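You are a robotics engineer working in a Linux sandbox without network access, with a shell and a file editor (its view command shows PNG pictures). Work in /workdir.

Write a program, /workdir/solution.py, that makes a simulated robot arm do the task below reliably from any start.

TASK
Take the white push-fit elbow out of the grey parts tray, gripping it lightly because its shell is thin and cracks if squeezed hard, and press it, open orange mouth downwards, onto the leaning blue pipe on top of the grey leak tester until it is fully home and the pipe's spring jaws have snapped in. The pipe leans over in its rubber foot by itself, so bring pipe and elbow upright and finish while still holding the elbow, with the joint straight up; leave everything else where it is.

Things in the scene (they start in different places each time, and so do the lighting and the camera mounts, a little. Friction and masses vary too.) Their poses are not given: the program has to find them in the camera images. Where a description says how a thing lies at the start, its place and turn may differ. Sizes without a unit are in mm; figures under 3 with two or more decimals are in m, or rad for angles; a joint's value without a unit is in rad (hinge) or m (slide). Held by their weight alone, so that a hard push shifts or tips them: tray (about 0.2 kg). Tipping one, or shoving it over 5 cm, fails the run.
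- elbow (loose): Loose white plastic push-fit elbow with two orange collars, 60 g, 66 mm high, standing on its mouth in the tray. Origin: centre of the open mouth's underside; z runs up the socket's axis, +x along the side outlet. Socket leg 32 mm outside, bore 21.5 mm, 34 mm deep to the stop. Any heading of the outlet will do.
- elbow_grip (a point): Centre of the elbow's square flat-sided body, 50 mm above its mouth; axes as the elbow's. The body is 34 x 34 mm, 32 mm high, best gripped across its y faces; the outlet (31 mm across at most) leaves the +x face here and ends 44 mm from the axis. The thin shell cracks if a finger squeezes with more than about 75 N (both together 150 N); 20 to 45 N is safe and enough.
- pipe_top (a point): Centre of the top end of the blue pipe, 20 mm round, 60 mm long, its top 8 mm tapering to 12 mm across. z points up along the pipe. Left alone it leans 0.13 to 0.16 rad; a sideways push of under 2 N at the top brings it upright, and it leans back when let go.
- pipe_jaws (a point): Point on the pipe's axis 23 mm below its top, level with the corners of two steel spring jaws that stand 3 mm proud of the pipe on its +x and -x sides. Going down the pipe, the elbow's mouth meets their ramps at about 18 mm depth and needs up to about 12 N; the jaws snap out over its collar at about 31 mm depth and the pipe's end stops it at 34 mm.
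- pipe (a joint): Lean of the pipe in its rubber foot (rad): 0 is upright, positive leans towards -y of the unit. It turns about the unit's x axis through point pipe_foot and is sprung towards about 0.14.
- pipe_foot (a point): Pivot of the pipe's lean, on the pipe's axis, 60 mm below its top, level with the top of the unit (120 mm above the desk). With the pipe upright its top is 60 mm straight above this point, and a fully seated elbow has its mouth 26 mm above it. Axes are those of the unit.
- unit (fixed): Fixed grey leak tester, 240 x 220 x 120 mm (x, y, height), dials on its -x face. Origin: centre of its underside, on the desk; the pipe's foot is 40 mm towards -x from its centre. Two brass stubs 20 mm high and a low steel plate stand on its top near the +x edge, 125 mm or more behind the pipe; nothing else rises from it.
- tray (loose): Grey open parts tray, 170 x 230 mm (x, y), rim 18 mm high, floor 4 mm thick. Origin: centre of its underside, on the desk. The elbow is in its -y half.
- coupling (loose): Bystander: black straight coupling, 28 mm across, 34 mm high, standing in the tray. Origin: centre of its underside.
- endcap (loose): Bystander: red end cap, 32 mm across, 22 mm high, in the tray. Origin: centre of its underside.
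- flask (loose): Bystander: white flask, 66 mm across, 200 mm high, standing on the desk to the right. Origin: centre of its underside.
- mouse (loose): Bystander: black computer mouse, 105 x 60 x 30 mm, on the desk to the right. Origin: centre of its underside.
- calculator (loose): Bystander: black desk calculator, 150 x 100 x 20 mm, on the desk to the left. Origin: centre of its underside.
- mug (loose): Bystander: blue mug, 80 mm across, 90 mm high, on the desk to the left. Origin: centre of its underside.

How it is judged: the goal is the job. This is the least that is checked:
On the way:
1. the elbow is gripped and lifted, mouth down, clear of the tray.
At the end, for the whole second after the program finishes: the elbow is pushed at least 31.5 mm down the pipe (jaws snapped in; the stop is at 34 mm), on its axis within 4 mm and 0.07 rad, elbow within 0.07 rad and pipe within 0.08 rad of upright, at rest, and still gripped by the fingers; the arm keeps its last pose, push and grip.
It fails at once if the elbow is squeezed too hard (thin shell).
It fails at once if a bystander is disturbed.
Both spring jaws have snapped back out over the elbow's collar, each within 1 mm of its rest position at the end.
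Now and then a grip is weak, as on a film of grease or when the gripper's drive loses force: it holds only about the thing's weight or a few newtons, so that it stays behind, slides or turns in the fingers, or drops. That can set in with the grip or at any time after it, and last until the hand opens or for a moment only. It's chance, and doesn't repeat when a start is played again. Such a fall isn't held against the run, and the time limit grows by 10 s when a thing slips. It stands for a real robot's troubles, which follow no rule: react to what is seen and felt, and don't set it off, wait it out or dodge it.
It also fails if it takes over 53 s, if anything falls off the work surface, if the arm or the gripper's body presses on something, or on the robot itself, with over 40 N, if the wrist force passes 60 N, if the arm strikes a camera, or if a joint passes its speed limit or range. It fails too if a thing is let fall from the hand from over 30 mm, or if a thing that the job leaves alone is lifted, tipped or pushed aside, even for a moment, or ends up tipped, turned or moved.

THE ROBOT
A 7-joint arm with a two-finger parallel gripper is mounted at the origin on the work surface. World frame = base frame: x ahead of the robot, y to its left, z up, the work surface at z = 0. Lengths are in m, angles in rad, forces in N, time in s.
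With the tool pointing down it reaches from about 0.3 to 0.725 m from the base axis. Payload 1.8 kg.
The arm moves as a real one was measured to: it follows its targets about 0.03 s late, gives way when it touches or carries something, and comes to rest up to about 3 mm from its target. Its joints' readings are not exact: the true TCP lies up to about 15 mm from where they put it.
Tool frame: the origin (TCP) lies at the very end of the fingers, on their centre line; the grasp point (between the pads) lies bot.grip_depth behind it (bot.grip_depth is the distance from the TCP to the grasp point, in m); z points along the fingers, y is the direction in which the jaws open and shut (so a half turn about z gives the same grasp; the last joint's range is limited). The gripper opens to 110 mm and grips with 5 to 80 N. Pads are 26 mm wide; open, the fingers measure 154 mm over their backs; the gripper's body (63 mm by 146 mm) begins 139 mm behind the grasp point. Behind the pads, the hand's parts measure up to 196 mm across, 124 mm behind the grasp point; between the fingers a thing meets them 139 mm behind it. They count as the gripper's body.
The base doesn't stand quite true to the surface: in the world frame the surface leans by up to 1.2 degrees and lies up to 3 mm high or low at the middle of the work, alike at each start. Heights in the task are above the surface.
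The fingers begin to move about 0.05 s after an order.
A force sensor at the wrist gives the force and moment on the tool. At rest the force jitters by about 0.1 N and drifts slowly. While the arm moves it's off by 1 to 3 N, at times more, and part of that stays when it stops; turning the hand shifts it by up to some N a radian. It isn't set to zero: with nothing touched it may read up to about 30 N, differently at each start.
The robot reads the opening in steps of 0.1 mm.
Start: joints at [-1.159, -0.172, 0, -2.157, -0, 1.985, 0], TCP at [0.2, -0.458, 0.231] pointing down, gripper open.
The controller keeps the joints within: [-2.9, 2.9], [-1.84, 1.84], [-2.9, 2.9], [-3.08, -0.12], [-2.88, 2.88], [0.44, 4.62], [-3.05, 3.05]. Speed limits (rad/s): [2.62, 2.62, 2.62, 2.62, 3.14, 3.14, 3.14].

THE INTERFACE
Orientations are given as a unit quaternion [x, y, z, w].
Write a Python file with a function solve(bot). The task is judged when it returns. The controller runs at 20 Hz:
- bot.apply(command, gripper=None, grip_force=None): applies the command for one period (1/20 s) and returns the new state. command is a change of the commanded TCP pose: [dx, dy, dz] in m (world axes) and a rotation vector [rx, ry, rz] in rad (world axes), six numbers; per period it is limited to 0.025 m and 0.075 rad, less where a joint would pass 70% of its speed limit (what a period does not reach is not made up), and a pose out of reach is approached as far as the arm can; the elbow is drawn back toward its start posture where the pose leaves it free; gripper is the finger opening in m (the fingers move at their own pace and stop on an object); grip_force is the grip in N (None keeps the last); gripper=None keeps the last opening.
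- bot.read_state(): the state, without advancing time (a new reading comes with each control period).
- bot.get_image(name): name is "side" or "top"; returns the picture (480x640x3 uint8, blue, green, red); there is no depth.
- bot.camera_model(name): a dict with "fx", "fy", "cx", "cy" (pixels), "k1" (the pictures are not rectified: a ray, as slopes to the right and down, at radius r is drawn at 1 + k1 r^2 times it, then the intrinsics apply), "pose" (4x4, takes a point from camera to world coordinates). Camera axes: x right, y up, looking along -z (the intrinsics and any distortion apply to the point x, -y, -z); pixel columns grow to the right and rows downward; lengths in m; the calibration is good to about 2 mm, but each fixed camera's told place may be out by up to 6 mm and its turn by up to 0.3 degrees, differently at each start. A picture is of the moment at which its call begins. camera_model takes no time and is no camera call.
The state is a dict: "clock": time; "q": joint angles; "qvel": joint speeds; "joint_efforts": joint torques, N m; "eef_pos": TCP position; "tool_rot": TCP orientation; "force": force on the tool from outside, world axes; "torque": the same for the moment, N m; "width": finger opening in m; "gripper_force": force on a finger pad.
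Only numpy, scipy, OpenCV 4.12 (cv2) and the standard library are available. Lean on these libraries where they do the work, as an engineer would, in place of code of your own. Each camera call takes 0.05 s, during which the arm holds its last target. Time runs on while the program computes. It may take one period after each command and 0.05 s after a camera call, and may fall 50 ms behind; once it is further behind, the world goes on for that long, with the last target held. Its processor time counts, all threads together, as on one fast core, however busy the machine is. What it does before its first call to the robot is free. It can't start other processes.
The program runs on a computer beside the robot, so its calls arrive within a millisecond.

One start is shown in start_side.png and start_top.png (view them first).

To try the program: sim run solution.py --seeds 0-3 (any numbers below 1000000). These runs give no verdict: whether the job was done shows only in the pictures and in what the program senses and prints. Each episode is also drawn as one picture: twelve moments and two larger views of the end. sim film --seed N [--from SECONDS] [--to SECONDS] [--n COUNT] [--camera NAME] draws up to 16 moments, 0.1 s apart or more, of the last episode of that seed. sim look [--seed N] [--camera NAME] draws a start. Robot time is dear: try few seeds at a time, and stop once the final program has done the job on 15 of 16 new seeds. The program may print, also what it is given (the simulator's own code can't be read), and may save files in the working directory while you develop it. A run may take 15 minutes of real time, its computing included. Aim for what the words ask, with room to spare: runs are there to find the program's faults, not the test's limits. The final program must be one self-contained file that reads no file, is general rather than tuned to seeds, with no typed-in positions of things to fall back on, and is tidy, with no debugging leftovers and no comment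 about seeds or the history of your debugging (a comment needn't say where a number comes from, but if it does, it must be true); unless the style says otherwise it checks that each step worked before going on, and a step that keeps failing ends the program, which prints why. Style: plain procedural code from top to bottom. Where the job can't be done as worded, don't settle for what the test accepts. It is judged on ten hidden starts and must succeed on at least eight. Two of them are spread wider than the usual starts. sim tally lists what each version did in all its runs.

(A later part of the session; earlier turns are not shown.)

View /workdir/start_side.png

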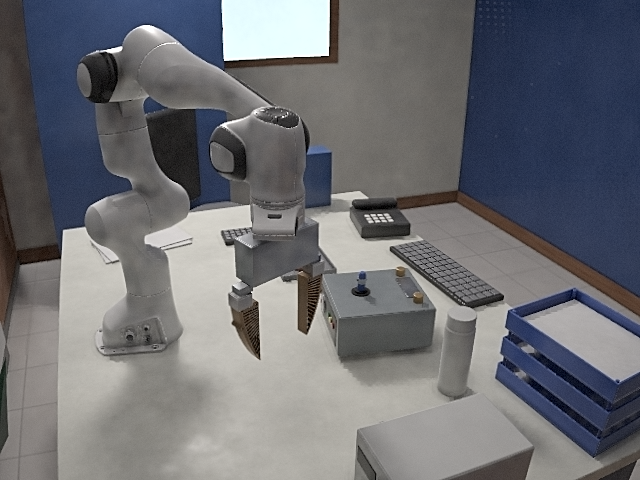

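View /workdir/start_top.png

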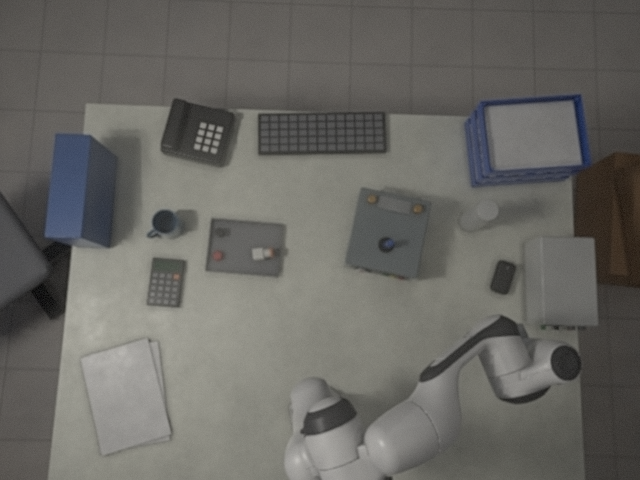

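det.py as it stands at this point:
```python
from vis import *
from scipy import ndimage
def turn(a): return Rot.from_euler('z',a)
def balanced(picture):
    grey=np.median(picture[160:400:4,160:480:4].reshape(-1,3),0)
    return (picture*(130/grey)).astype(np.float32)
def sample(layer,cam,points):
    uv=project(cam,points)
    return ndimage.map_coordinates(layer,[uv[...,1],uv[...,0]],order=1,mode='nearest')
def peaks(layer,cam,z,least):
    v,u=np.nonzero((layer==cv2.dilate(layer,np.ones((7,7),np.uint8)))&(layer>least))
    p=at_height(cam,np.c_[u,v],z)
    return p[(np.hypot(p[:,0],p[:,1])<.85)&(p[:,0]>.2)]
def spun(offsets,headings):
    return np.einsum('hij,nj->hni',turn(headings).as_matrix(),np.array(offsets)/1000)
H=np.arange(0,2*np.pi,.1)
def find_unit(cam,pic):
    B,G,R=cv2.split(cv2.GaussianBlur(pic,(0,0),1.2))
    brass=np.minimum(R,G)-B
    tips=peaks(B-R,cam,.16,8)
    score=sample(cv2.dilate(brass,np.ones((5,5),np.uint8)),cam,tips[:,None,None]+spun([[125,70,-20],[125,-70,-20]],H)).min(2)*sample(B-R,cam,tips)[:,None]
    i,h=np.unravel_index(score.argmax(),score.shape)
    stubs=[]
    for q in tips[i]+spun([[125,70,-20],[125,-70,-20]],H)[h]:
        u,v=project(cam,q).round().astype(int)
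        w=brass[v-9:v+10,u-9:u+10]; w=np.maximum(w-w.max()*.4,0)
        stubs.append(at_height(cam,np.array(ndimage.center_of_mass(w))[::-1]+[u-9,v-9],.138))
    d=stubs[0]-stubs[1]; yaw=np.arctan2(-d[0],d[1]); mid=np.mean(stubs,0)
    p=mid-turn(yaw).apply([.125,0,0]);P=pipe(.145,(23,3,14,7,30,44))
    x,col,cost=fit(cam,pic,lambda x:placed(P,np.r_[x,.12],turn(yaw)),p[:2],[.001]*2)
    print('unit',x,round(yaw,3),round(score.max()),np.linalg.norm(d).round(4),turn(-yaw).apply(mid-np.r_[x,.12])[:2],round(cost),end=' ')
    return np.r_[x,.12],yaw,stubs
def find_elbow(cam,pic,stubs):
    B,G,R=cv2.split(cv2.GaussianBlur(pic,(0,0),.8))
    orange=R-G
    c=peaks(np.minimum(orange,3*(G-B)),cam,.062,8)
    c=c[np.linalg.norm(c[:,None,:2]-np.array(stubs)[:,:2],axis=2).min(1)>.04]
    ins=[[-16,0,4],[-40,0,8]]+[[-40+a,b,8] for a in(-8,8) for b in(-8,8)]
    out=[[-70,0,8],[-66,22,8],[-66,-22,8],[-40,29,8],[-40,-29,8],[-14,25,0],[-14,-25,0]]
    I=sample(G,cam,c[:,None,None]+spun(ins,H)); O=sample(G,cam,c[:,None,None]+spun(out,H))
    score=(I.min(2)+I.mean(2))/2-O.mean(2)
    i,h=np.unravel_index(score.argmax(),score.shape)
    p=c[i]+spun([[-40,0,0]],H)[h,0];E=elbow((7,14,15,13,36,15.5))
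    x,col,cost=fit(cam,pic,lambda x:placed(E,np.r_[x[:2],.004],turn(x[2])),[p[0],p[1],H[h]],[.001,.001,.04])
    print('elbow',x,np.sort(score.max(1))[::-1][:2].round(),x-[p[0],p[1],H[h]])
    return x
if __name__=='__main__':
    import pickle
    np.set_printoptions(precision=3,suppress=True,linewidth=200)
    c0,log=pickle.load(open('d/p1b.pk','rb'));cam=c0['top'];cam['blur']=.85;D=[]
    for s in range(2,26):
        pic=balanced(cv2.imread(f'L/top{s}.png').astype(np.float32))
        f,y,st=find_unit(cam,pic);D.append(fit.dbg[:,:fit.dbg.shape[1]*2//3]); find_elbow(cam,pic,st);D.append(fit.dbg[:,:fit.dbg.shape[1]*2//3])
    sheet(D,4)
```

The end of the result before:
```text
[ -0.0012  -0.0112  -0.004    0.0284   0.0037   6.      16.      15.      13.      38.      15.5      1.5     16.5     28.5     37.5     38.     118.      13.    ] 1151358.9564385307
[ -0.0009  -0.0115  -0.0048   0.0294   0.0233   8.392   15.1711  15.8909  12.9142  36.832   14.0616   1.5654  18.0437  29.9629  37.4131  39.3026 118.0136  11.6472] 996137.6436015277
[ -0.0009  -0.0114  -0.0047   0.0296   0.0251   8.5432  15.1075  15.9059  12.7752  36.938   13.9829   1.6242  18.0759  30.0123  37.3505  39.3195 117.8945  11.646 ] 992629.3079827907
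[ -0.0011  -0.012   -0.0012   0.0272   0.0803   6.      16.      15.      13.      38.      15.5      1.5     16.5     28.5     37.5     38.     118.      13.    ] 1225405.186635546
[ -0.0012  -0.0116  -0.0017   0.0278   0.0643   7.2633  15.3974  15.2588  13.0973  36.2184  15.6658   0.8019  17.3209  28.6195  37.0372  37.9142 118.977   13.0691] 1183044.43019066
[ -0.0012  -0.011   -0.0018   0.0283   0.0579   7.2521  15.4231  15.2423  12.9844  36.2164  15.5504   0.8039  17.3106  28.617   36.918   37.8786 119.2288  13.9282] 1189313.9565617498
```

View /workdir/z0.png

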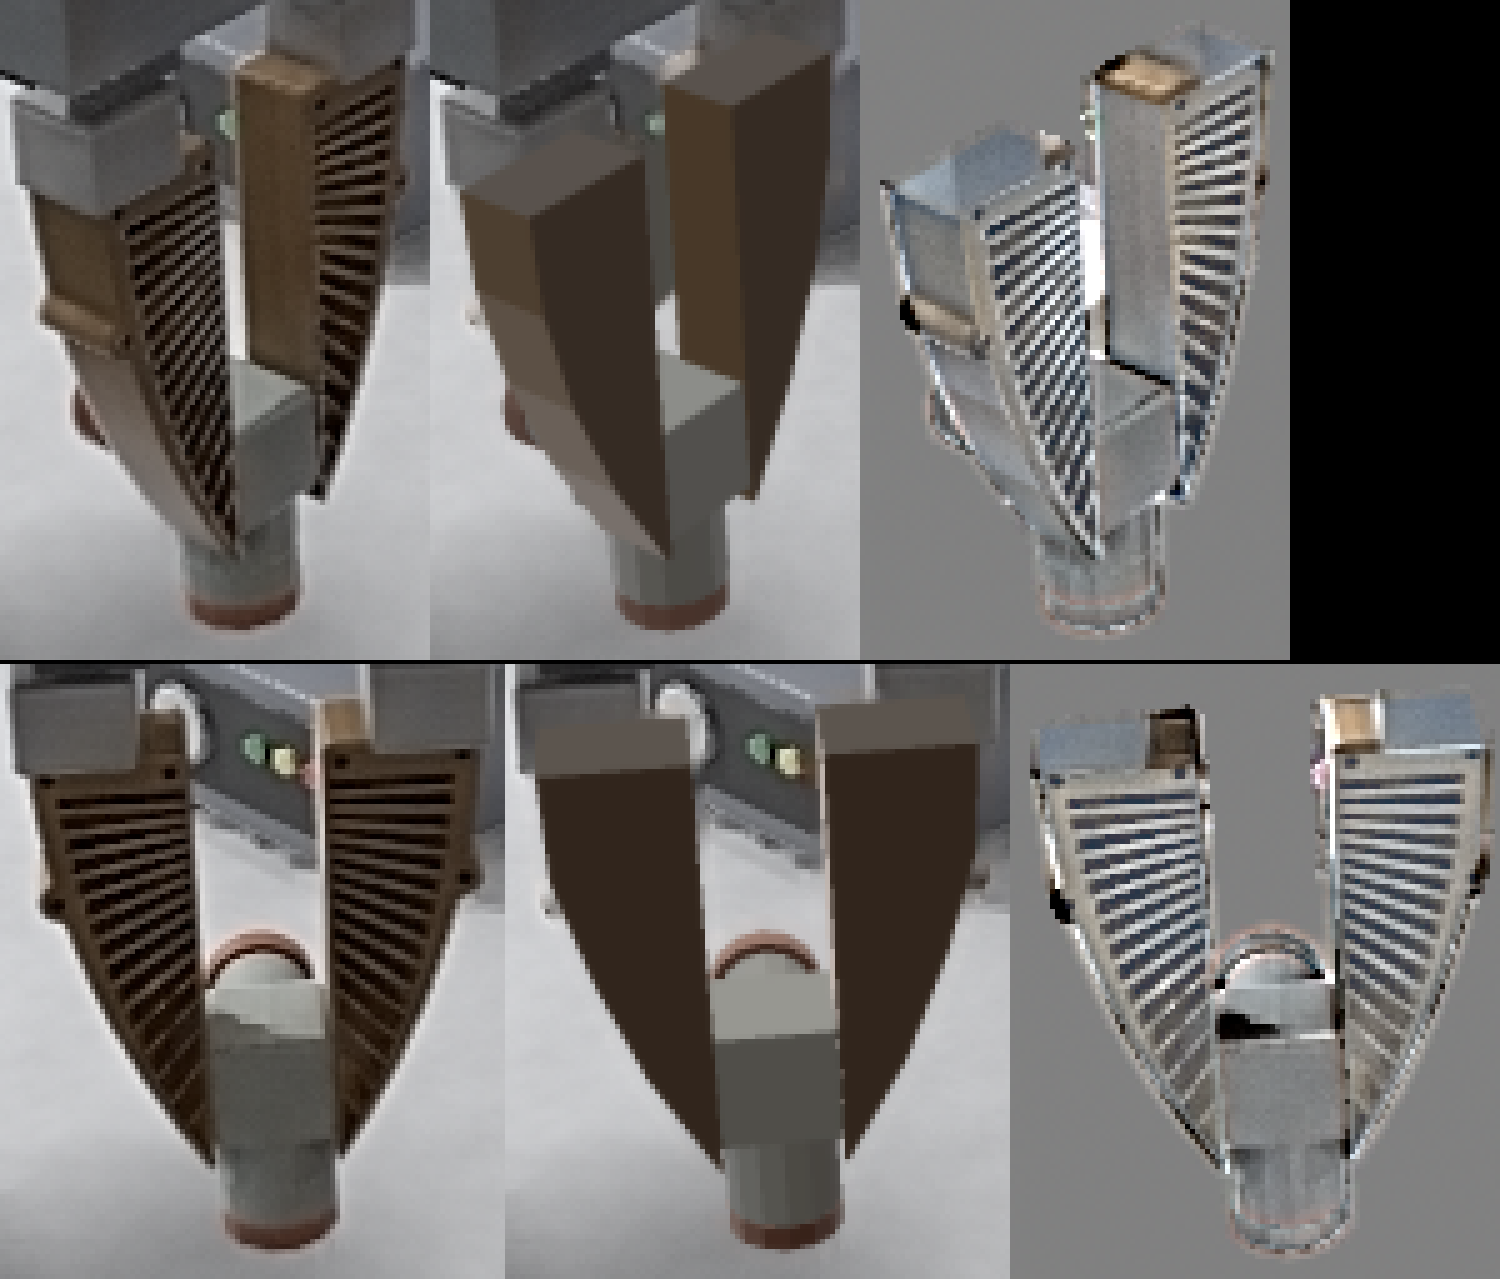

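```bash
cd /workdir; cat > solution.py <<'E'
"""Pick the push-fit elbow out of the tray and press it onto the leak tester's pipe.

Cameras and joint readings are each out by more than the socket forgives, so every
approach is relative: the hand and its target are located in the same camera, and
heights are found by touch. Things are located by fitting rendered shape models.
Models are written in mm; everything else is in m, rad and N.
"""
import cv2
import numpy as np
from scipy import ndimage
from scipy.optimize import least_squares
from scipy.spatial import ConvexHull
from scipy.spatial.transform import Rotation as Rot

cv2.setNumThreads(1)

TRAY_FLOOR = 0.004
UNIT_TOP = 0.120
ELBOW_HEIGHT = 0.066
GRIP_HEIGHT = 0.050       # centre of the elbow's body above its mouth
PIPE_LENGTH = 0.060
PIPE_LEAN = 0.145
SEATED = 0.026            # mouth above the pipe's foot when fully home
GRIP_FORCE = 40.0
OPENING = 0.062
HOME_FORCE = 22.0         # well above what the jaws' ramps need
UP = np.array([0.0, 0.0, 1.0])
FINE = 3                  # rays per pixel side when rendering
WHITE, MOUTH, OUTLET, BROWN, BLACK, BLUE, STEEL = range(7)
LUMA_CHROMA = np.array([[0.114, 0.587, 0.299], [0, -2, 2], [-1.5, 0.75, 0.75]]).T


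class Failure(Exception):
    """A step that cannot be completed."""


# ---------------------------------------------------------------- shape models

def turn(yaw):
    return Rot.from_euler("z", yaw)


def down(yaw):
    """Tool pointing down, its x axis at the given heading."""
    return turn(yaw) * Rot.from_euler("x", np.pi)


def solid(points_mm, paint):
    """A convex part: its corners, its face planes and its paint."""
    points = np.asarray(points_mm, float) / 1000
    return points, np.unique(ConvexHull(points).equations.round(7), axis=0), paint


def block(xs, ys, zs, paint):
    return solid([[x, y, z] for x in xs for y in ys for z in zs], paint)


def lathe(profile, paint):
    """A part turned about z from (height, radius) pairs."""
    angles = np.linspace(0, 2 * np.pi, 18, endpoint=False)
    return solid([[r * np.cos(a), r * np.sin(a), z] for z, r in profile for a in angles], paint)


def placed(model, position, rotation):
    parts = []
    R = rotation.as_matrix()
    for points, planes, paint in model:
        normals = planes[:, :3] @ R.T
        parts.append((points @ R.T + position, np.c_[normals, planes[:, 3] - normals @ position], paint))
    return parts


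ELBOW = [lathe([(0, 15.6), (7, 15.6)], MOUTH), lathe([(7, 15.6), (34, 15.6)], WHITE),
         block((-17, 17), (-17, 17), (34, 66), WHITE),
         *placed([lathe([(17, 13), (36.5, 13)], WHITE), lathe([(36.5, 15.5), (44, 15.5)], OUTLET)],
                 GRIP_HEIGHT * UP, Rot.from_euler("y", np.pi / 2))]
PIPE = [lathe([(0, 23.3), (3, 23.3)], BLACK), lathe([(3, 14.5), (7, 14.5)], BLACK),
        *placed([lathe([(7, 10), (30, 10)], BLUE), lathe([(30, 10.5), (44, 10.5)], STEEL),
                 lathe([(44, 10), (52, 10), (60, 6)], BLUE)], np.zeros(3), Rot.from_euler("x", PIPE_LEAN))]
FINGER_PROFILE = [(0, 0), (0, 2.5), (28, 17.5), (58, 29), (88, 37), (116, 38.5), (116, 0)]


def hand_model(width):
    """Fingers and gripper body in the tool frame."""
    fingers = [solid([[x, side * (500 * width + y), -z] for z, y in FINGER_PROFILE for x in (-13, 13)], BROWN)
               for side in (-1, 1)]
    return fingers + [block((-32, 32), (-73, 73), (-240, -158), STEEL)]


# ---------------------------------------------------------------- cameras and model fitting

def project(cam, points):
    p = (np.asarray(points) - cam["pose"][:3, 3]) @ cam["pose"][:3, :3]
    slopes = p[..., :2] * [1, -1] / -p[..., 2:]
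    slopes = slopes * (1 + cam["k1"] * (slopes ** 2).sum(-1, keepdims=True))
    return slopes * [cam["fx"], cam["fy"]] + [cam["cx"], cam["cy"]]


def rays(cam, pixels):
    K = np.array([[cam["fx"], 0, cam["cx"]], [0, cam["fy"], cam["cy"]], [0, 0, 1]])
    pixels = np.asarray(pixels, float)
    slopes = cv2.undistortPoints(pixels.reshape(-1, 1, 2), K, np.array([cam["k1"], 0, 0, 0]))[:, 0]
    directions = np.c_[slopes * [1, -1], -np.ones(len(slopes))] @ cam["pose"][:3, :3].T
    return directions.reshape(pixels.shape[:-1] + (3,))


def at_height(cam, pixels, z):
    eye, direction = cam["pose"][:3, 3], rays(cam, pixels)
    return eye + direction * (z - eye[2]) / direction[..., 2:]


def along_ray(cam, point, z):
    """The point at height z that the camera sees in the same place as the given one."""
    return at_height(cam, project(cam, point), z)


def look(bot, cam, count=2):
    """An averaged picture, scaled so that the desk is a neutral grey."""
    picture = np.mean([bot.get_image(cam["name"]) for _ in range(count)], 0, dtype=np.float32)
    grey = np.median(picture[200:400:4, 160:480:4].reshape(-1, 3), 0)
    return cv2.GaussianBlur(np.minimum(picture * 130 / grey, 255), (0, 0), 0.6)


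def window(cam, picture, scene, margin):
    """The patch of the picture around a scene, with the rays through it."""
    pixels = project(cam, np.vstack([part[0] for part in scene]))
    lo = np.maximum(pixels.min(0).astype(int) - margin, 0)
    hi = np.minimum(pixels.max(0).astype(int) + margin + 2, picture.shape[1::-1])
    u, v = [(np.arange(a * FINE, b * FINE) + 0.5) / FINE - 0.5 for a, b in zip(lo, hi)]
    return {"cam": cam, "lo": lo, "patch": picture[lo[1]:hi[1], lo[0]:hi[0]],
            "rays": rays(cam, np.stack(np.meshgrid(u, v), -1)).astype(np.float32)}


def render(win, scene):
    """Ray-cast a scene into four layers per paint: its cover, and its cover times the normal."""
    cam, grid = win["cam"], win["rays"]
    paints = sorted({part[2] for part in scene})
    nearness = np.zeros(grid.shape[:2], np.float32)
    layers = np.zeros(grid.shape[:2] + (len(paints), 4), np.float32)
    for points, planes, paint in scene:
        box = (project(cam, points) - win["lo"] + 0.5) * FINE
        (u0, v0), (u1, v1) = np.maximum([box.min(0), box.max(0) + 2], 0).astype(int)
        area = np.s_[v0:v1, u0:u1]
        outside = planes @ cam["pose"][:, 3]
        front = outside > 0
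        crossing = np.tensordot((-planes[:, :3] / outside[:, None]).astype(np.float32), grid[area], (1, 2))
        entry = crossing[front].min(0)
        hit = (entry > crossing[~front].max(0)) & (entry > nearness[area])
        nearness[area][hit] = entry[hit]
        faces = np.zeros((front.sum(), len(paints), 4), np.float32)
        faces[:, paints.index(paint)] = np.c_[np.ones(len(faces)), planes[front, :3]]
        layers[area][hit] = faces[crossing[front][:, hit].argmin(0)]
    layers = cv2.resize(layers.reshape(grid.shape[:2] + (-1,)), win["patch"].shape[1::-1],
                        interpolation=cv2.INTER_AREA)
    return cv2.GaussianBlur(layers, (0, 0), cam["blur"])


def misfit(win, scene, backdrop):
    """What is left of the patch after drawing the scene in its best-fitting colours and shading."""
    layers = render(win, scene)
    A = layers.reshape(-1, layers.shape[2]).astype(float)
    b = (win["patch"] - backdrop * (1 - layers[..., ::4].sum(2, keepdims=True))).reshape(-1, 3)
    colours = np.linalg.solve(A.T @ A + np.diag(np.resize([0.01, 0.5, 0.5, 0.5], A.shape[1])), A.T @ b)
    return ((b - A @ colours) @ LUMA_CHROMA).ravel()


def fit(cam, picture, scene_of, guess, steps, framed=slice(None), margin=5):
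    """Refine the parameters of scene_of until it looks like the picture."""
    x, steps = np.array(guess, float), np.array(steps)
    for _ in range(2):
        win = window(cam, picture, scene_of(x)[framed], margin)
        cover = render(win, scene_of(x))[..., ::4].sum(2)
        hole = cv2.dilate(np.uint8(cover > 0.15), cv2.getStructuringElement(cv2.MORPH_ELLIPSE, (5, 5)))
        backdrop = cv2.inpaint(np.uint8(win["patch"]), hole, 2, cv2.INPAINT_NS)

        def residual(k):
            return misfit(win, scene_of(x + k * steps), backdrop)

        def jacobian(k):
            return np.transpose([residual(k + e) - residual(k - e) for e in np.eye(len(k))]) / 2

        x = x + steps * least_squares(residual, np.zeros(len(x)), jacobian, loss="soft_l1", f_scale=15,
                                      x_scale=4, max_nfev=6, xtol=0.02, ftol=1e-3).x
    return x


def match(cam, picture, scene, framed, paints, tint, reach):
    """Slide the scene's given paints over a tint of the picture: the best pixel shift and its score."""
    win = window(cam, picture, scene[framed], 3)
    wide = window(cam, picture, scene[framed], 3 + reach)
    chosen = np.isin(sorted({part[2] for part in scene}), paints)
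    template = render(win, scene)[..., ::4][..., chosen].sum(2)
    scores = cv2.matchTemplate(tint(wide["patch"]), template, cv2.TM_CCOEFF_NORMED)
    scores = ndimage.zoom(scores, (np.array(scores.shape) * 10 - 9) / scores.shape)
    _, best, _, at = cv2.minMaxLoc(scores)
    return np.array(at) / 10 + wide["lo"] - win["lo"], best


def brownness(patch):
    return np.clip(patch[..., 2] - patch[..., 0], 0, 25)


def darkness(patch):
    return -np.minimum(patch[..., 2], np.median(patch[..., 2]))


def peaks(cam, layer, z, least):
    """Local maxima of a picture layer, as points at height z in front of the robot."""
    v, u = np.nonzero((layer == cv2.dilate(layer, np.ones((7, 7), np.uint8))) & (layer > least))
    points = at_height(cam, np.c_[u, v], z) if len(u) else np.empty((0, 3))
    return points[(np.hypot(points[:, 0], points[:, 1]) < 0.85) & (points[:, 0] > 0.2)]


HEADINGS = np.arange(-np.pi, np.pi, 0.1)


def probe(cam, layer, origins, offsets_mm):
    """Values of a layer at offsets from each origin at each heading: [origin, heading, offset]."""
    offsets = np.einsum("hij,nj->hni", turn(HEADINGS).as_matrix(), np.array(offsets_mm) / 1000)
    uv = project(cam, origins[:, None, None] + offsets)
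    return ndimage.map_coordinates(layer, [uv[..., 1], uv[..., 0]], order=1, mode="nearest")


# ---------------------------------------------------------------- finding things

def find_unit(top, picture):
    """The pipe's foot and the unit's heading, from the blue pipe and the two brass stubs."""
    blue, green, red = cv2.split(cv2.GaussianBlur(picture, (0, 0), 1.0))
    brass = np.minimum(red, green) - blue
    stubs_mm = np.array([[125, 70, -20], [125, -70, -20]])
    tips = peaks(top, blue - red, UNIT_TOP + 0.04, 8)
    score = probe(top, cv2.dilate(brass, np.ones((5, 5), np.uint8)), tips, stubs_mm).min(2)
    score *= probe(top, blue - red, tips, [[0, 0, 0]])[..., 0]
    if score.size == 0 or score.max() < 100:
        raise Failure("the leak tester and its pipe are not to be seen")
    tip, heading = np.unravel_index(score.argmax(), score.shape)
    stubs = []
    for u, v in project(top, tips[tip] + turn(HEADINGS[heading]).apply(stubs_mm / 1000)).round().astype(int):
        spot = brass[v - 9:v + 10, u - 9:u + 10]
        row, column = ndimage.center_of_mass(np.maximum(spot - 0.4 * spot.max(), 0))
        stubs.append(at_height(top, [u - 9 + column, v - 9 + row], UNIT_TOP + 0.018))
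    across = stubs[0] - stubs[1]
    yaw = np.arctan2(-across[0], across[1])
    guess = np.mean(stubs, 0) - turn(yaw).apply([0.125, 0, 0])
    xy = fit(top, picture, lambda x: placed(PIPE, np.r_[x, UNIT_TOP], turn(yaw)), guess[:2], [0.001] * 2)
    return np.r_[xy, UNIT_TOP], yaw


def find_elbow(top, picture, floor):
    """Mouth and outlet heading of the elbow standing at the given height: an orange collar on a white body."""
    blue, green, red = cv2.split(cv2.GaussianBlur(picture, (0, 0), 0.5))
    collars = peaks(top, np.minimum(red - green, 3 * (green - blue)), floor + 0.058, 8)
    inside = probe(top, green, collars, [[-16, 0, 4], [-40, 0, 8], [-48, -8, 8], [-48, 8, 8],
                                         [-32, -8, 8], [-32, 8, 8]])
    around = probe(top, green, collars, [[-70, 0, 8], [-66, 22, 8], [-66, -22, 8], [-40, 29, 8],
                                         [-40, -29, 8], [-14, 25, 0], [-14, -25, 0]])
    score = (inside.min(2) + inside.mean(2)) / 2 - around.mean(2)
    score -= 4 * np.maximum(probe(top, green - blue + green - red, collars, [[0, 0, 0]])[..., 0] - 5, 0)
    if score.size == 0 or score.max() < 20:
        raise Failure("no standing elbow is to be seen")
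    collar, heading = np.unravel_index(score.argmax(), score.shape)
    axis = collars[collar] - turn(HEADINGS[heading]).apply([0.04, 0, 0])
    x = fit(top, picture, lambda x: placed(ELBOW, np.r_[x[:2], floor], turn(x[2])),
            [*axis[:2], HEADINGS[heading]], [0.001, 0.001, 0.04])
    return np.r_[x[:2], floor], x[2]


def hand_seen(cam, picture, state):
    """Where the camera sees the TCP, in its picture plane through the reported one."""
    tcp = state["eef_pos"]
    hand = placed(hand_model(state["width"]), tcp, Rot.from_quat(state["tool_rot"]))
    shift, score = match(cam, picture, hand, slice(2), [BROWN], brownness, 12)
    if score < 0.6:
        raise Failure("the fingers are not to be seen in the %s camera" % cam["name"])
    return shifted(cam, tcp, shift)


def shifted(cam, point, pixels):
    """The point moved in the picture plane by so many pixels."""
    eye, axes = cam["pose"][:3, 3], cam["pose"][:3, :3]
    return eye + rays(cam, project(cam, point) + pixels) * ((eye - point) @ axes[:, 2])


def elbow_in_hand(side, picture, state, outlet, hang):
    """The held elbow as the side camera sees it: its mouth, and its (x, z, pitch) in the tool frame."""
    tool = Rot.from_quat(state["tool_rot"])
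    tcp = hand_seen(side, picture, state)
    fingers = hand_model(0.034)[:2]
    upright = Rot.from_euler("x" if outlet > 0 else "y", np.pi)

    def mouth_of(x):
        return tcp + side["pose"][:3, :2] @ x[:2] + tool.apply([x[2], 0, x[3]])

    def scene_of(x):
        return (placed(ELBOW, mouth_of(x), tool * Rot.from_euler("y", x[4]) * upright)
                + placed(fingers, tcp + side["pose"][:3, :2] @ x[:2], tool))

    x = fit(side, picture, scene_of, [0, 0, 0, hang, 0], [0.001] * 4 + [0.03], slice(len(ELBOW)), 7)
    return mouth_of(x), x[2:]


def foot_seen(side, picture, foot, yaw):
    """The pipe's foot as the side camera sees it."""
    shift, score = match(side, picture, placed(PIPE, foot, turn(yaw)), slice(None), [BLACK, BLUE], darkness, 11)
    if score < 0.5:
        raise Failure("the pipe is not to be seen in the side camera")
    guess, plane = shifted(side, foot, shift), side["pose"][:3, :2]
    return guess + plane @ fit(side, picture, lambda x: placed(PIPE, guess + plane @ x, turn(yaw)),
                               [0, 0], [0.001] * 2)


# ---------------------------------------------------------------- moving and feeling

def pose_error(state, position, rotation):
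    return np.r_[position - state["eef_pos"], (rotation * Rot.from_quat(state["tool_rot"]).inv()).as_rotvec()]


def move(bot, goal, rotation, settle=True):
    """A smooth straight move, corrected on the way by the measured pose."""
    state = bot.read_state()
    start, start_rotation = state["eef_pos"], Rot.from_quat(state["tool_rot"])
    way = pose_error(state, goal, rotation)
    length, angle = np.linalg.norm(way[:3]), np.linalg.norm(way[3:])
    steps = int(max(length * 105, angle * 24, np.sqrt(length) * 45, 4))
    share = np.r_[0, (1 - np.cos(np.linspace(0, np.pi, steps + 1))) / 2]
    for before, now, after in zip(share, share[1:], share[2:]):
        due = way * (before + now) / 2
        lag = pose_error(state, start + due[:3], Rot.from_rotvec(due[3:]) * start_rotation)
        state = bot.apply((after - now) * way + 0.25 * lag)
    for step in range(40):
        error = pose_error(state, goal, rotation)
        miss = np.linalg.norm(error[:3]) + 0.1 * np.linalg.norm(error[3:])
        still = step >= 2 and np.abs(state["qvel"]).max() < 0.05
        if (still and miss < 0.0007 + 0.0001 * step) or (not settle and miss < 0.004):
            return state
        state = bot.apply(0.25 * error)
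    raise Failure("the arm cannot reach %s" % np.round(goal, 3))


def rest_force(bot, periods=3):
    return np.mean([bot.apply(np.zeros(6))["force"] for _ in range(periods)], 0)


def touch_down(bot, travel):
    """Lower the hand until it feels something. Returns the TCP there, or None if nothing is met."""
    zero = rest_force(bot)
    state = bot.read_state()
    start, rotation = state["eef_pos"], Rot.from_quat(state["tool_rot"])
    while state["eef_pos"][2] > start[2] - travel:
        command = 0.25 * pose_error(state, start, rotation)
        command[2] = -0.0008
        state = bot.apply(command)
        if state["force"][2] - zero[2] > 4.5:
            return state["eef_pos"]
    return None


def set_fingers(bot, opening):
    """Move the fingers and wait until they have stopped."""
    state = bot.apply(np.zeros(6), opening, GRIP_FORCE)
    for step in range(30):
        width, state = state["width"], bot.apply(np.zeros(6))
        if step >= 2 and abs(state["width"] - width) < 0.0002:
            break
    return state


def holding(state):
    return 0.029 < state["width"] < 0.036


# ---------------------------------------------------------------- the job

def pick(bot, top, mouth, heading):
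    """Grip the standing elbow across its flat sides. Returns +1 or -1: the outlet along tool x."""
    yaw = (heading + np.pi / 2) % np.pi - np.pi / 2
    # Leaning the wrist away from the top camera shows it the fingertips.
    tilt = Rot.from_euler("x", -0.5 * np.sign(mouth[1] - top["pose"][1, 3]))
    bot.apply(np.zeros(6), 0.0, GRIP_FORCE)
    move(bot, mouth + 0.18 * UP, tilt * down(np.copysign(np.pi / 2, yaw)))
    picture, state = look(bot, top), bot.read_state()
    tcp = state["eef_pos"]
    offset = tcp - along_ray(top, hand_seen(top, picture, state), tcp[2])

    crown = mouth + ELBOW_HEIGHT * UP
    move(bot, crown + offset + 0.03 * UP, down(yaw))
    touched = touch_down(bot, 0.05)
    if touched is None:
        raise Failure("the elbow's top was not felt")
    crown = along_ray(top, crown, touched[2]) + offset
    print("pick", offset, touched, crown)
    move(bot, crown + 0.008 * UP, down(yaw), settle=False)
    set_fingers(bot, OPENING)
    move(bot, crown - (ELBOW_HEIGHT - GRIP_HEIGHT + bot.grip_depth) * UP, down(yaw))
    state = set_fingers(bot, 0.0)
    if not holding(state):
        raise Failure("the grip missed")
    return np.sign(np.cos(heading - yaw)), offset


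def solve(bot):
    np.set_printoptions(precision=4, suppress=True, linewidth=200)
    top = dict(bot.camera_model("top"), name="top", blur=1.0)
    side = dict(bot.camera_model("side"), name="side", blur=0.55)
    picture = look(bot, top, 3)
    foot, yaw = find_unit(top, picture)
    mouth, heading = find_elbow(top, picture, TRAY_FLOOR)
    print(foot, yaw, mouth, heading)
    state = bot.read_state()
    move(bot, state["eef_pos"] + [0.03, 0.05, 0.04], Rot.from_quat(state["tool_rot"]), settle=False)
    outlet, offset = pick(bot, top, mouth, heading)
    hang = GRIP_HEIGHT - bot.grip_depth
    state = bot.read_state()
    rise = state["eef_pos"][2] - mouth[2] - hang
    move(bot, np.r_[state["eef_pos"][:2], UNIT_TOP + 0.09 + hang], Rot.from_quat(state["tool_rot"]), settle=False)
    tool, axes = down(yaw), turn(yaw).as_matrix()
    spot = foot + offset + outlet * 0.055 * axes[:, 0] + hang * UP
    move(bot, spot + 0.09 * UP, tool, settle=False)
    move(bot, spot + 0.03 * UP, tool)
    touched = touch_down(bot, 0.05)
    picture, state = look(bot, side), bot.read_state()
    seen, pose = elbow_in_hand(side, picture, state, outlet, hang)
    foot_side = foot_seen(side, picture, foot, yaw)
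    base = state["eef_pos"] + along_ray(side, foot_side, UNIT_TOP) - along_ray(side, seen, UNIT_TOP)
    print("t", state["clock"], "touch", touched, state["eef_pos"], "pose", pose, outlet, "base", base, base - foot - offset)
    move(bot, touched + 0.072 * UP, tool, settle=False)
    lean = -axes[:, 1] * np.sin(PIPE_LEAN)
    move(bot, base + 0.068 * UP + lean * 0.058, tool)
    picture, state = look(bot, side), bot.read_state()
    seen, pose = elbow_in_hand(side, picture, state, outlet, hang)
    want = foot_side + state["eef_pos"] - base
    print("above", pose, project(side, seen) - project(side, want))
    zero = rest_force(bot)
    give = np.zeros(3)

    def show(tag, state):
        print(tag, (1000 * (state["eef_pos"] - base) @ axes).round(1), ((state["force"] - zero) @ axes).round(1))

    def step(goal_y, dz):
        state = bot.read_state()
        force = (state["force"] - zero) @ axes
        give[:2] += 0.0001 * (force[:2] - np.clip(force[:2], -2.5, 2.5))
        command = 0.25 * pose_error(state, base + axes @ (give + [0, goal_y, 0]), tool)
        command[2] = dz
        return bot.apply(command)

    for i in range(40):
        state = step(-0.0083, -0.0008)
        show("in", state)
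        if state["eef_pos"][2] - base[2] < 0.048:
            break
        if state["force"][2] - zero[2] > 10:
            raise Failure("rim")
    for y in np.r_[np.linspace(-0.0083, 0, 8), 0, 0, 0]:
        state = step(y, 0)
        show("up", state)
    for i in range(70):
        state = step(0, -0.0008)
        show("press", state)
        if state["force"][2] - zero[2] > HOME_FORCE:
            break
    for i in range(30):
        state = bot.apply([0, 0, 0.0006, 0, 0, 0])
        show("ease", state)
        if state["force"][2] - zero[2] < 6:
            break
    for k in (1, 0):
        for d in (1, -1):
            for i in range(50):
                state = bot.apply(np.r_[axes[:, k] * d * 0.0004, 0, 0, 0])
                show("scan%d" % k, state)
                if (state["force"] - zero) @ axes[:, k] * d < -7:
                    break
        for j in range(i // 2):
            state = bot.apply(np.r_[axes[:, k] * 0.0004, 0, 0, 0])
    show("end", state)
    look(bot, side)
E
cat > harness.py <<'E'

_solve = solve
def solve(bot):
    import pickle, time
    log = []; frames = []
    class Proxy:
        grip_depth = bot.grip_depth
        def apply(self, *a, **k):
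            s = bot.apply(*a, **k); log.append(s); return s
        def read_state(self): return bot.read_state()
        def camera_model(self, n): return bot.camera_model(n)
        def get_image(self, n):
            im = bot.get_image(n); frames.append((n, bot.read_state(), im)); return im
    cams = {n: bot.camera_model(n) for n in ('top', 'side')}
    name = 'd/r%06d.pk' % (int(abs(cams['top']['pose'][:3, 3].sum()) * 1e7) % 1000000)
    print('LOG', name)
    try: _solve(Proxy())
    finally:
        pickle.dump((cams, log, frames[:60]), open(name, 'wb'))
E
cat > go.sh <<'E'
cat solution.py harness.py > dev.py; sim run dev.py --seeds $1
E
sh go.sh 0-1
```

```text
seed 0: stopped at 6.56 s: the program stopped with an error, or used up its computing time (6.56 s, 0.11 s of it while the program computed)
  peaks (forces smoothed over 0.04 s; joint_speed as a share of its limit): {'wrist_N': 3.51, 'joint_speed': 0.25}
  printed:
    Traceback (most recent call last):
      File "/workdir/dev.py", line 494, in solve
        try: _solve(Proxy())
             ~~~~~~^^^^^^^^^
      File "/workdir/dev.py", line 411, in solve
        outlet, offset = pick(bot, top, mouth, heading)
                         ~~~~^^^^^^^^^^^^^^^^^^^^^^^^^^
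      File "/workdir/dev.py", line 380, in pick
        move(bot, mouth + 0.18 * UP, tilt * down(np.copysign(np.pi / 2, yaw)))
        ~~~~^^^^^^^^^^^^^^^^^^^^^^^^^^^^^^^^^^^^^^^^^^^^^^^^^^^^^^^^^^^^^^^^^^
      File "/workdir/dev.py", line 337, in move
        raise Failure("the arm cannot reach %s" % np.round(goal, 3))
    program.Failure: the arm cannot reach [0.534 0.229 0.184]
    LOG d/r054039.pk
    [ 0.5173 -0.2065  0.12  ] -0.38924367628207684 [0.5338 0.2286 0.004 ] 0.5848357357148225
seed 1: ran (33.49 s, 0.54 s of it while the program computed)
  peaks (forces smoothed over 0.04 s; joint_speed as a share of its limit): {'wrist_N': 22.15, 'joint_speed': 0.41}
  printed:
    LOG d/r192784.pk
    [0.4746 0.2082 0.12  ] 0.36289305866722354 [ 0.6289 -0.1596  0.004 ] 1.604300018662096
    pick [ 0.0137 -0.0114 -0.    ] [ 0.6433 -0.1709  0.0815] [ 0.6397 -0.1696  0.0815]
    t 15.575 touch [0.4373 0.1777 0.1545] [0.4374 0.1778 0.1545] pose [-0.0047  0.0363 -0.0238] -1.0 base [0.4848 0.2058 0.1545] [-0.0035  0.0089  0.0345]
    above [-0.0035  0.0324 -0.0153] [-0.0601 -0.2678]
    in [-0.9 -8.6 67.4] [ 0.  -0.   0.1]
    in [-0.9 -8.5 67.3] [0.1 0.1 0.4]
    in [-0.7 -8.4 67. ] [ 0.  -0.   0.3]
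    in [-0.5 -8.3 66.1] [0.2 0.1 0.4]
    in [-0.4 -8.2 65. ] [ 0.2 -0.1  0. ]
    in [-0.3 -8.3 63.8] [-0.1  0.2  0.2]
    in [-0.1 -8.4 62.8] [-0.3  0.2  0.1]
    in [ 0.  -8.4 62. ] [-0.2  0.   0.1]
    in [ 0.1 -8.4 61.3] [-0.   0.1 -0.2]
    in [ 0.1 -8.4 60.7] [ 0.1 -0.2  0.2]
    in [-0.1 -8.3 60. ] [ 0.1 -0.3  0.1]
    in [-0.2 -8.2 59.3] [-0.2 -0.1  0.2]
    in [-0.2 -8.2 58.5] [-0.2  0.1  0.1]
    in [-0.1 -8.3 57.6] [-0.1  0.1  0.1]
    in [-0.  -8.3 56.7] [-0.2 -0.2  0.2]
    in [-0.1 -8.4 55.8] [-0.6 -0.4  0.5]
    in [-0.4 -8.5 55.1] [-0.6 -0.2  0.4]
    in [-0.6 -8.5 54.4] [-1.1 -0.5  0.7]
    in [-0.7 -8.4 53.8] [-1.3 -0.5  1. ]
    in [-0.9 -8.4 53.2] [-1.7 -0.6  1.5]
    in [-1.1 -8.4 52.6] [-2.1 -0.4  1.9]
    in [-1.3 -8.4 51.8] [-2.1 -0.4  1.5]
    in [-1.4 -8.4 50.9] [-2.2 -0.4  0.6]
    in [-1.4 -8.4 49.6] [-2.8 -0.2  0.6]
    in [-1.3 -8.4 48.4] [-2.9 -0.7  0.6]
    in [-1.2 -8.3 47.3] [-3.3 -0.4  0.7]
    up [-1.1 -8.3 46.7] [-3.6 -0.4  0.8]
    up [-1.  -8.2 46.5] [-4.2 -0.7  0.9]
    up [-1.  -8.  46.5] [-4.2 -0.8  1. ]
    up [-1.  -7.6 46.5] [-4.7 -1.   1.4]
    up [-0.9 -6.8 46.5] [-4.8 -0.9  1.3]
    up [-0.9 -5.8 46.6] [-4.9 -1.1  1.1]
    up [-0.9 -4.7 46.5] [-4.5 -1.4  1.1]
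    up [-0.9 -3.6 46.5] [-4.7 -1.4  1.2]
    up [-0.9 -2.7 46.4] [-4.5 -1.   1. ]
    up [-1.  -2.  46.4] [-4.4 -1.3  0.9]
    up [-1.1 -1.5 46.4] [-4.2 -1.4  0.8]
    press [-1.2 -1.3 46.3] [-4.2 -1.4  1.5]
    press [-1.3 -1.2 45.9] [-3.7 -1.4  1.2]
    press [-1.4 -1.  45.2] [-3.2 -1.5  1.2]
    press [-1.5 -0.9 44.3] [-2.9 -1.4  1. ]
    press [-1.6 -0.7 43.4] [-2.6 -1.6  0.7]
    press [-1.7 -0.5 42.7] [-2.2 -1.6  0.5]
    press [-1.8 -0.4 42.1] [-2.2 -1.7  1.5]
    press [-1.9 -0.3 41.7] [-1.8 -1.8  1.6]
    press [-2.1 -0.3 41.4] [-1.7 -1.7  2. ]
    press [-2.1 -0.3 41.1] [-1.9 -1.9  3. ]
    press [-2.1 -0.3 40.8] [-2.  -1.9  4.5]
    press [-2.1 -0.2 40.6] [-2.  -2.2  5. ]
    press [-2.1 -0.2 40.3] [-2.  -1.9  5.6]
    press [-2.  -0.1 39.9] [-2.  -2.1  6.6]
    press [-1.9 -0.1 39.5] [-2.  -2.   7.3]
    press [-1.9 -0.1 39. ] [-1.8 -1.8  7.9]
    press [-1.9 -0.2 38.5] [-1.7 -2.1  8. ]
    press [-1.9 -0.2 37.9] [-1.9 -2.2  8.2]
    press [-2.  -0.2 37.3] [-1.  -2.1  5.6]
    press [-2.5 -0.2 35.5] [-0.4 -2.1  2.7]
    press [-2.6 -0.2 32.9] [-0.5 -2.2  2.4]
    press [-2.2 -0.2 30.7] [-0.6 -2.5  1.9]
    press [-2.5 -0.3 28.9] [-0.8 -2.7 -2.3]
    press [-2.7 -0.5 27.3] [ 0.  -2.6 -0.5]
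    press [-2.2 -0.5 26.9] [-0.7 -3.   0.7]
    press [-2.2 -0.4 26.8] [-0.3 -3.   1.5]
    press [-2.2 -0.4 26.7] [-0.7 -3.1  2.3]
    press [-2.2 -0.4 26.6] [-1.2 -3.2  4.4]
    press [-2.2 -0.4 26.6] [-1.4 -3.1  5.9]
    press [-2.2 -0.4 26.5] [-1.6 -3.2  7.1]
    press [-2.2 -0.4 26.4] [-1.7 -3.2  8.6]
    press [-2.2 -0.4 26.4] [-1.7 -3.2  9.9]
    press [-2.3 -0.4 26.3] [-1.8 -3.1 11.2]
    press [-2.3 -0.4 26.2] [-2.1 -3.  12.7]
    press [-2.3 -0.4 26.2] [-2.5 -3.1 13.8]
    press [-2.3 -0.4 26.1] [-2.2 -2.9 15. ]
    press [-2.3 -0.5 26.1] [-2.6 -2.8 16.4]
    press [-2.3 -0.5 26. ] [-2.7 -2.8 17.5]
    press [-2.3 -0.5 25.9] [-2.9 -2.8 18.9]
    press [-2.3 -0.5 25.9] [-3.  -2.7 20.2]
    press [-2.3 -0.5 25.8] [-3.  -2.5 21.4]
    press [-2.3 -0.6 25.7] [-3.2 -2.4 22.6]
    ease [-2.3 -0.6 25.7] [-3.2 -2.3 22.5]
    ease [-2.3 -0.6 25.8] [-3.1 -2.4 21.6]
    ease [-2.3 -0.6 25.8] [-3.1 -2.5 20.8]
    ease [-2.3 -0.6 25.8] [-2.9 -2.5 19.9]
    ease [-2.3 -0.6 25.9] [-2.8 -2.4 18.9]
    ease [-2.3 -0.6 25.9] [-2.7 -2.5 18. ]
    ease [-2.3 -0.6 25.9] [-2.5 -2.4 17.1]
    ease [-2.2 -0.5 26. ] [-2.5 -2.4 16.2]
    ease [-2.2 -0.5 26. ] [-2.3 -2.3 15.3]
    ease [-2.3 -0.5 26. ] [-2.1 -2.3 14.3]
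    ease [-2.3 -0.6 26.1] [-2.  -2.4 13.2]
    ease [-2.3 -0.5 26.1] [-1.5 -2.5 12. ]
    ease [-2.3 -0.5 26.1] [-1.4 -2.5 10.8]
    ease [-2.3 -0.5 26.2] [-1.  -2.4  9.7]
    ease [-2.3 -0.5 26.2] [-0.8 -2.3  8.6]
    ease [-2.3 -0.5 26.3] [-0.4 -2.2  7.5]
    ease [-2.3 -0.5 26.3] [-0.1 -2.2  6.3]
    ease [-2.3 -0.5 26.4] [ 0.  -2.3  5.2]
    scan1 [-2.3 -0.5 26.4] [ 0.  -2.5  4.9]
    scan1 [-2.4 -0.4 26.4] [ 0.  -2.9  5. ]
    scan1 [-2.4 -0.2 26.4] [-0.  -3.4  5.3]
    scan1 [-2.4 -0.1 26.4] [ 0.  -3.8  5.2]
    scan1 [-2.4 -0.  26.4] [ 0.  -4.2  5.2]
    scan1 [-2.4  0.1 26.4] [ 0.  -4.4  5.5]
    scan1 [-2.4  0.2 26.4] [-0.4 -4.5  5.3]
    scan1 [-2.4  0.4 26.5] [-0.2 -4.8  5.3]
    scan1 [-2.5  0.7 26.5] [-0.2 -4.9  5.2]
    scan1 [-2.5  0.9 26.5] [-0.2 -5.2  5.3]
    scan1 [-2.5  1.2 26.5] [-0.2 -4.9  5.4]
    scan1 [-2.5  1.5 26.5] [-0.3 -5.1  5.5]
    scan1 [-2.5  1.7 26.5] [-0.3 -5.4  5.3]
    scan1 [-2.6  1.7 26.5] [-0.  -5.6  5.2]
    scan1 [-2.6  1.9 26.5] [-0.3 -6.   5.3]
    scan1 [-2.6  2.  26.5] [-0.2 -6.2  5.4]
    scan1 [-2.6  2.1 26.5] [-0.2 -6.5  5.2]
    scan1 [-2.6  2.2 26.5] [-0.1 -6.7  5.3]
    scan1 [-2.6  2.3 26.5] [ 0.1 -7.   5.1]
    scan1 [-2.6  2.3 26.5] [-0.1 -6.6  5.2]
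    scan1 [-2.6  2.3 26.5] [-0.1 -6.3  5.1]
    scan1 [-2.6  2.2 26.5] [-0.1 -5.8  5.1]
    scan1 [-2.6  2.1 26.5] [-0.1 -5.3  4.9]
    scan1 [-2.6  2.  26.5] [-0.1 -5.   5. ]
    scan1 [-2.6  1.9 26.5] [-0.1 -4.6  4.9]
    scan1 [-2.6  1.8 26.5] [-0.1 -4.2  4.7]
    scan1 [-2.6  1.7 26.5] [-0.  -3.9  4.6]
    scan1 [-2.6  1.6 26.5] [-0.2 -3.5  4.4]
    scan1 [-2.5  1.5 26.5] [-0.  -3.3  4.4]
    scan1 [-2.5  1.4 26.5] [ 0.2 -3.   4.3]
    scan1 [-2.5  1.3 26.5] [ 0.  -2.9  4.4]
    scan1 [-2.5  1.1 26.5] [-0.1 -2.6  4.3]
    scan1 [-2.5  1.  26.5] [ 0.  -2.3  4.2]
    scan1 [-2.5  0.9 26.5] [-0.  -2.1  4.5]
    scan1 [-2.5  0.7 26.5] [ 0.2 -2.   4.4]
    scan1 [-2.5  0.6 26.5] [-0.  -1.7  4.6]
    scan1 [-2.5  0.4 26.5] [-0.2 -1.6  4.6]
    scan1 [-2.5  0.1 26.5] [-0.1 -1.6  4.3]
    scan1 [-2.5 -0.2 26.5] [ 0.1 -1.5  3.9]
    scan1 [-2.5 -0.5 26.5] [ 0.2 -1.5  3.4]
    scan1 [-2.5 -0.8 26.5] [ 0.1 -1.4  3.7]
    scan1 [-2.5 -1.1 26.5] [ 0.3 -1.5  3.7]
    scan1 [-2.5 -1.3 26.5] [ 0.2 -1.2  3.9]
    scan1 [-2.5 -1.5 26.5] [ 0.2 -1.2  3.8]
    scan1 [-2.5 -1.7 26.5] [ 0.  -0.9  3.9]
    scan1 [-2.5 -2.  26.5] [ 0.1 -0.7  4. ]
    scan1 [-2.5 -2.3 26.5] [-0.  -0.6  3.9]
    scan1 [-2.5 -2.5 26.5] [-0.3 -0.5  4.1]
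    scan1 [-2.5 -2.9 26.5] [-0.2 -0.6  4.4]
    scan1 [-2.5 -3.2 26.5] [-0.2 -0.5  4.3]
    scan1 [-2.5 -3.6 26.5] [-0.3 -0.6  4.3]
    scan1 [-2.5 -3.9 26.5] [-0.3 -0.3  4.7]
    scan1 [-2.5 -4.3 26.5] [-0.2 -0.4  4.8]
    scan1 [-2.5 -4.4 26.5] [-0.1  0.   4.7]
    scan1 [-2.4 -4.5 26.5] [-0.3  0.1  4.8]
    scan1 [-2.4 -4.6 26.5] [-0.3  0.4  4.8]
    scan1 [-2.4 -4.8 26.5] [-0.2  0.7  4.9]
    scan1 [-2.4 -4.9 26.5] [-0.1  0.9  4.8]
    scan1 [-2.4 -5.1 26.5] [-0.  1.  5.]
    scan1 [-2.4 -5.5 26.5] [-0.2  1.   5.1]
    scan1 [-2.4 -5.7 26.5] [-0.1  1.1  5.1]
    scan1 [-2.4 -5.9 26.5] [-0.1  1.3  4.9]
    scan1 [-2.4 -6.  26.5] [-0.2  1.4  4.8]
    scan1 [-2.4 -6.1 26.5] [-0.3  1.9  4.8]
    scan1 [-2.4 -6.2 26.5] [-0.1  2.1  4.7]
    scan1 [-2.4 -6.4 26.5] [-0.2  2.4  4.7]
    scan1 [-2.4 -6.5 26.5] [-0.1  2.7  4.7]
    scan1 [-2.4 -6.6 26.5] [-0.3  2.9  4.6]
    scan1 [-2.4 -6.7 26.5] [-0.3  3.1  4.7]
    scan0 [-2.6 -2.1 26.5] [-0.3 -1.6  4.9]
    scan0 [-2.5 -2.1 26.5] [-0.5 -1.6  4.6]
    scan0 [-2.5 -2.1 26.5] [-0.6 -1.6  4.4]
    scan0 [-2.5 -2.1 26.5] [-1.2 -1.6  4.8]
    scan0 [-2.4 -2.1 26.5] [-1.4 -1.5  4.8]
    scan0 [-2.4 -2.1 26.5] [-1.8 -1.4  5. ]
    scan0 [-2.3 -2.1 26.5] [-2.1 -1.4  5.1]
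    scan0 [-2.2 -2.1 26.5] [-2.4 -1.4  5.2]
    scan0 [-2.1 -2.1 26.5] [-2.7 -1.4  5.5]
    scan0 [-2.  -2.1 26.5] [-3.  -1.5  5.5]
    scan0 [-1.9 -2.1 26.5] [-3.3 -1.3  5.6]
    scan0 [-1.8 -2.1 26.5] [-3.8 -1.5  5.7]
    scan0 [-1.7 -2.  26.5] [-4.  -1.7  6. ]
    scan0 [-1.7 -2.  26.5] [-4.2 -1.6  5.9]
    scan0 [-1.6 -2.  26.5] [-4.7 -1.7  6.2]
    scan0 [-1.5 -2.  26.5] [-5.1 -1.7  6.3]
    scan0 [-1.5 -2.  26.5] [-5.4 -1.7  6.4]
    scan0 [-1.4 -2.  26.5] [-5.8 -1.9  6.5]
    scan0 [-1.3 -2.  26.5] [-6.3 -1.6  6.9]
    scan0 [-1.3 -2.  26.5] [-6.5 -1.8  6.7]
    scan0 [-1.2 -2.  26.5] [-6.9 -1.6  6.6]
    scan0 [-1.1 -2.  26.5] [-7.3 -1.4  7.1]
    scan0 [-1.1 -2.  26.5] [-6.9 -1.6  6.9]
    scan0 [-1.2 -2.  26.5] [-6.9 -1.6  6.8]
    scan0 [-1.2 -2.  26.5] [-6.9 -1.6  6.8]
    scan0 [-1.2 -2.  26.5] [-6.7 -1.7  6.8]
    scan0 [-1.2 -2.  26.5] [-6.7 -1.6  7.2]
    scan0 [-1.2 -2.  26.5] [-6.3 -1.6  7.2]
    scan0 [-1.4 -2.  26.5] [-5.2 -1.6  6.3]
    scan0 [-1.4 -2.  26.5] [-4.7 -1.5  6. ]
    scan0 [-1.5 -2.  26.5] [-4.3 -1.5  5.8]
    scan0 [-1.5 -2.  26.5] [-3.9 -1.3  5.7]
    scan0 [-1.6 -2.  26.5] [-3.8 -1.6  5.5]
    scan0 [-1.6 -2.  26.5] [-3.5 -1.5  5.5]
    scan0 [-1.7 -2.  26.5] [-2.7 -1.4  5.6]
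    scan0 [-1.7 -2.  26.5] [-2.6 -1.4  5.3]
    scan0 [-1.8 -2.1 26.5] [-2.2 -1.5  5.1]
    scan0 [-1.8 -2.  26.5] [-1.8 -1.5  5.1]
    scan0 [-1.9 -2.  26.5] [-1.3 -1.6  5. ]
    scan0 [-1.9 -2.  26.5] [-1.1 -1.4  4.7]
    scan0 [-2.  -2.  26.5] [-0.7 -1.4  4.6]
    scan0 [-2.1 -2.  26.5] [-0.4 -1.3  4.5]
    scan0 [-2.1 -2.  26.5] [-0.1 -1.3  4.4]
    scan0 [-2.2 -2.  26.5] [ 0.2 -1.5  4.2]
    scan0 [-2.2 -2.  26.5] [ 0.6 -1.5  4.3]
    scan0 [-2.3 -1.9 26.5] [ 0.9 -1.3  4.1]
    scan0 [-2.5 -1.9 26.5] [ 1.2 -1.3  4. ]
    scan0 [-2.7 -1.9 26.5] [ 1.4 -1.5  3.9]
    scan0 [-2.9 -1.9 26.5] [ 1.4 -1.4  3.8]
    scan0 [-3.2 -1.9 26.5] [ 1.4 -1.5  3.8]
    scan0 [-3.4 -2.  26.5] [ 1.7 -1.6  3.4]
    scan0 [-3.5 -2.  26.5] [ 2.2 -1.4  3.4]
    scan0 [-3.6 -2.  26.4] [ 2.4 -1.7  3.6]
    scan0 [-3.8 -2.  26.5] [ 2.8 -1.5  3.1]
    scan0 [-3.8 -2.  26.4] [ 3.1 -1.4  3.1]
    scan0 [-3.9 -2.  26.4] [ 3.7 -1.6  3.1]
    scan0 [-4.  -2.  26.4] [ 4.  -1.5  2.5]
    scan0 [-4.1 -2.  26.4] [ 4.2 -1.5  2.7]
    scan0 [-4.2 -2.  26.4] [ 4.5 -1.5  2.6]
    scan0 [-4.3 -2.  26.4] [ 4.8 -1.4  2.4]
    scan0 [-4.4 -2.  26.4] [ 5.2 -1.3  2.4]
    scan0 [-4.4 -2.  26.4] [ 5.5 -1.2  2.2]
    scan0 [-4.5 -2.  26.4] [ 5.7 -1.4  2.3]
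    scan0 [-4.6 -2.  26.4] [ 6.4 -1.3  1.9]
    scan0 [-4.7 -2.  26.4] [ 6.6 -1.3  2. ]
    scan0 [-4.8 -2.  26.4] [ 6.9 -1.3  1.5]
    scan0 [-4.8 -1.9 26.4] [ 7.3 -1.6  1.6]
    end [-3.7 -1.9 26.5] [-0.4 -1.5  4.4]
seed 0 drawn, picture: /workdir/pics/film_6_0.png
seed 1 drawn, picture: /workdir/pics/film_6_1.png
2 run
```

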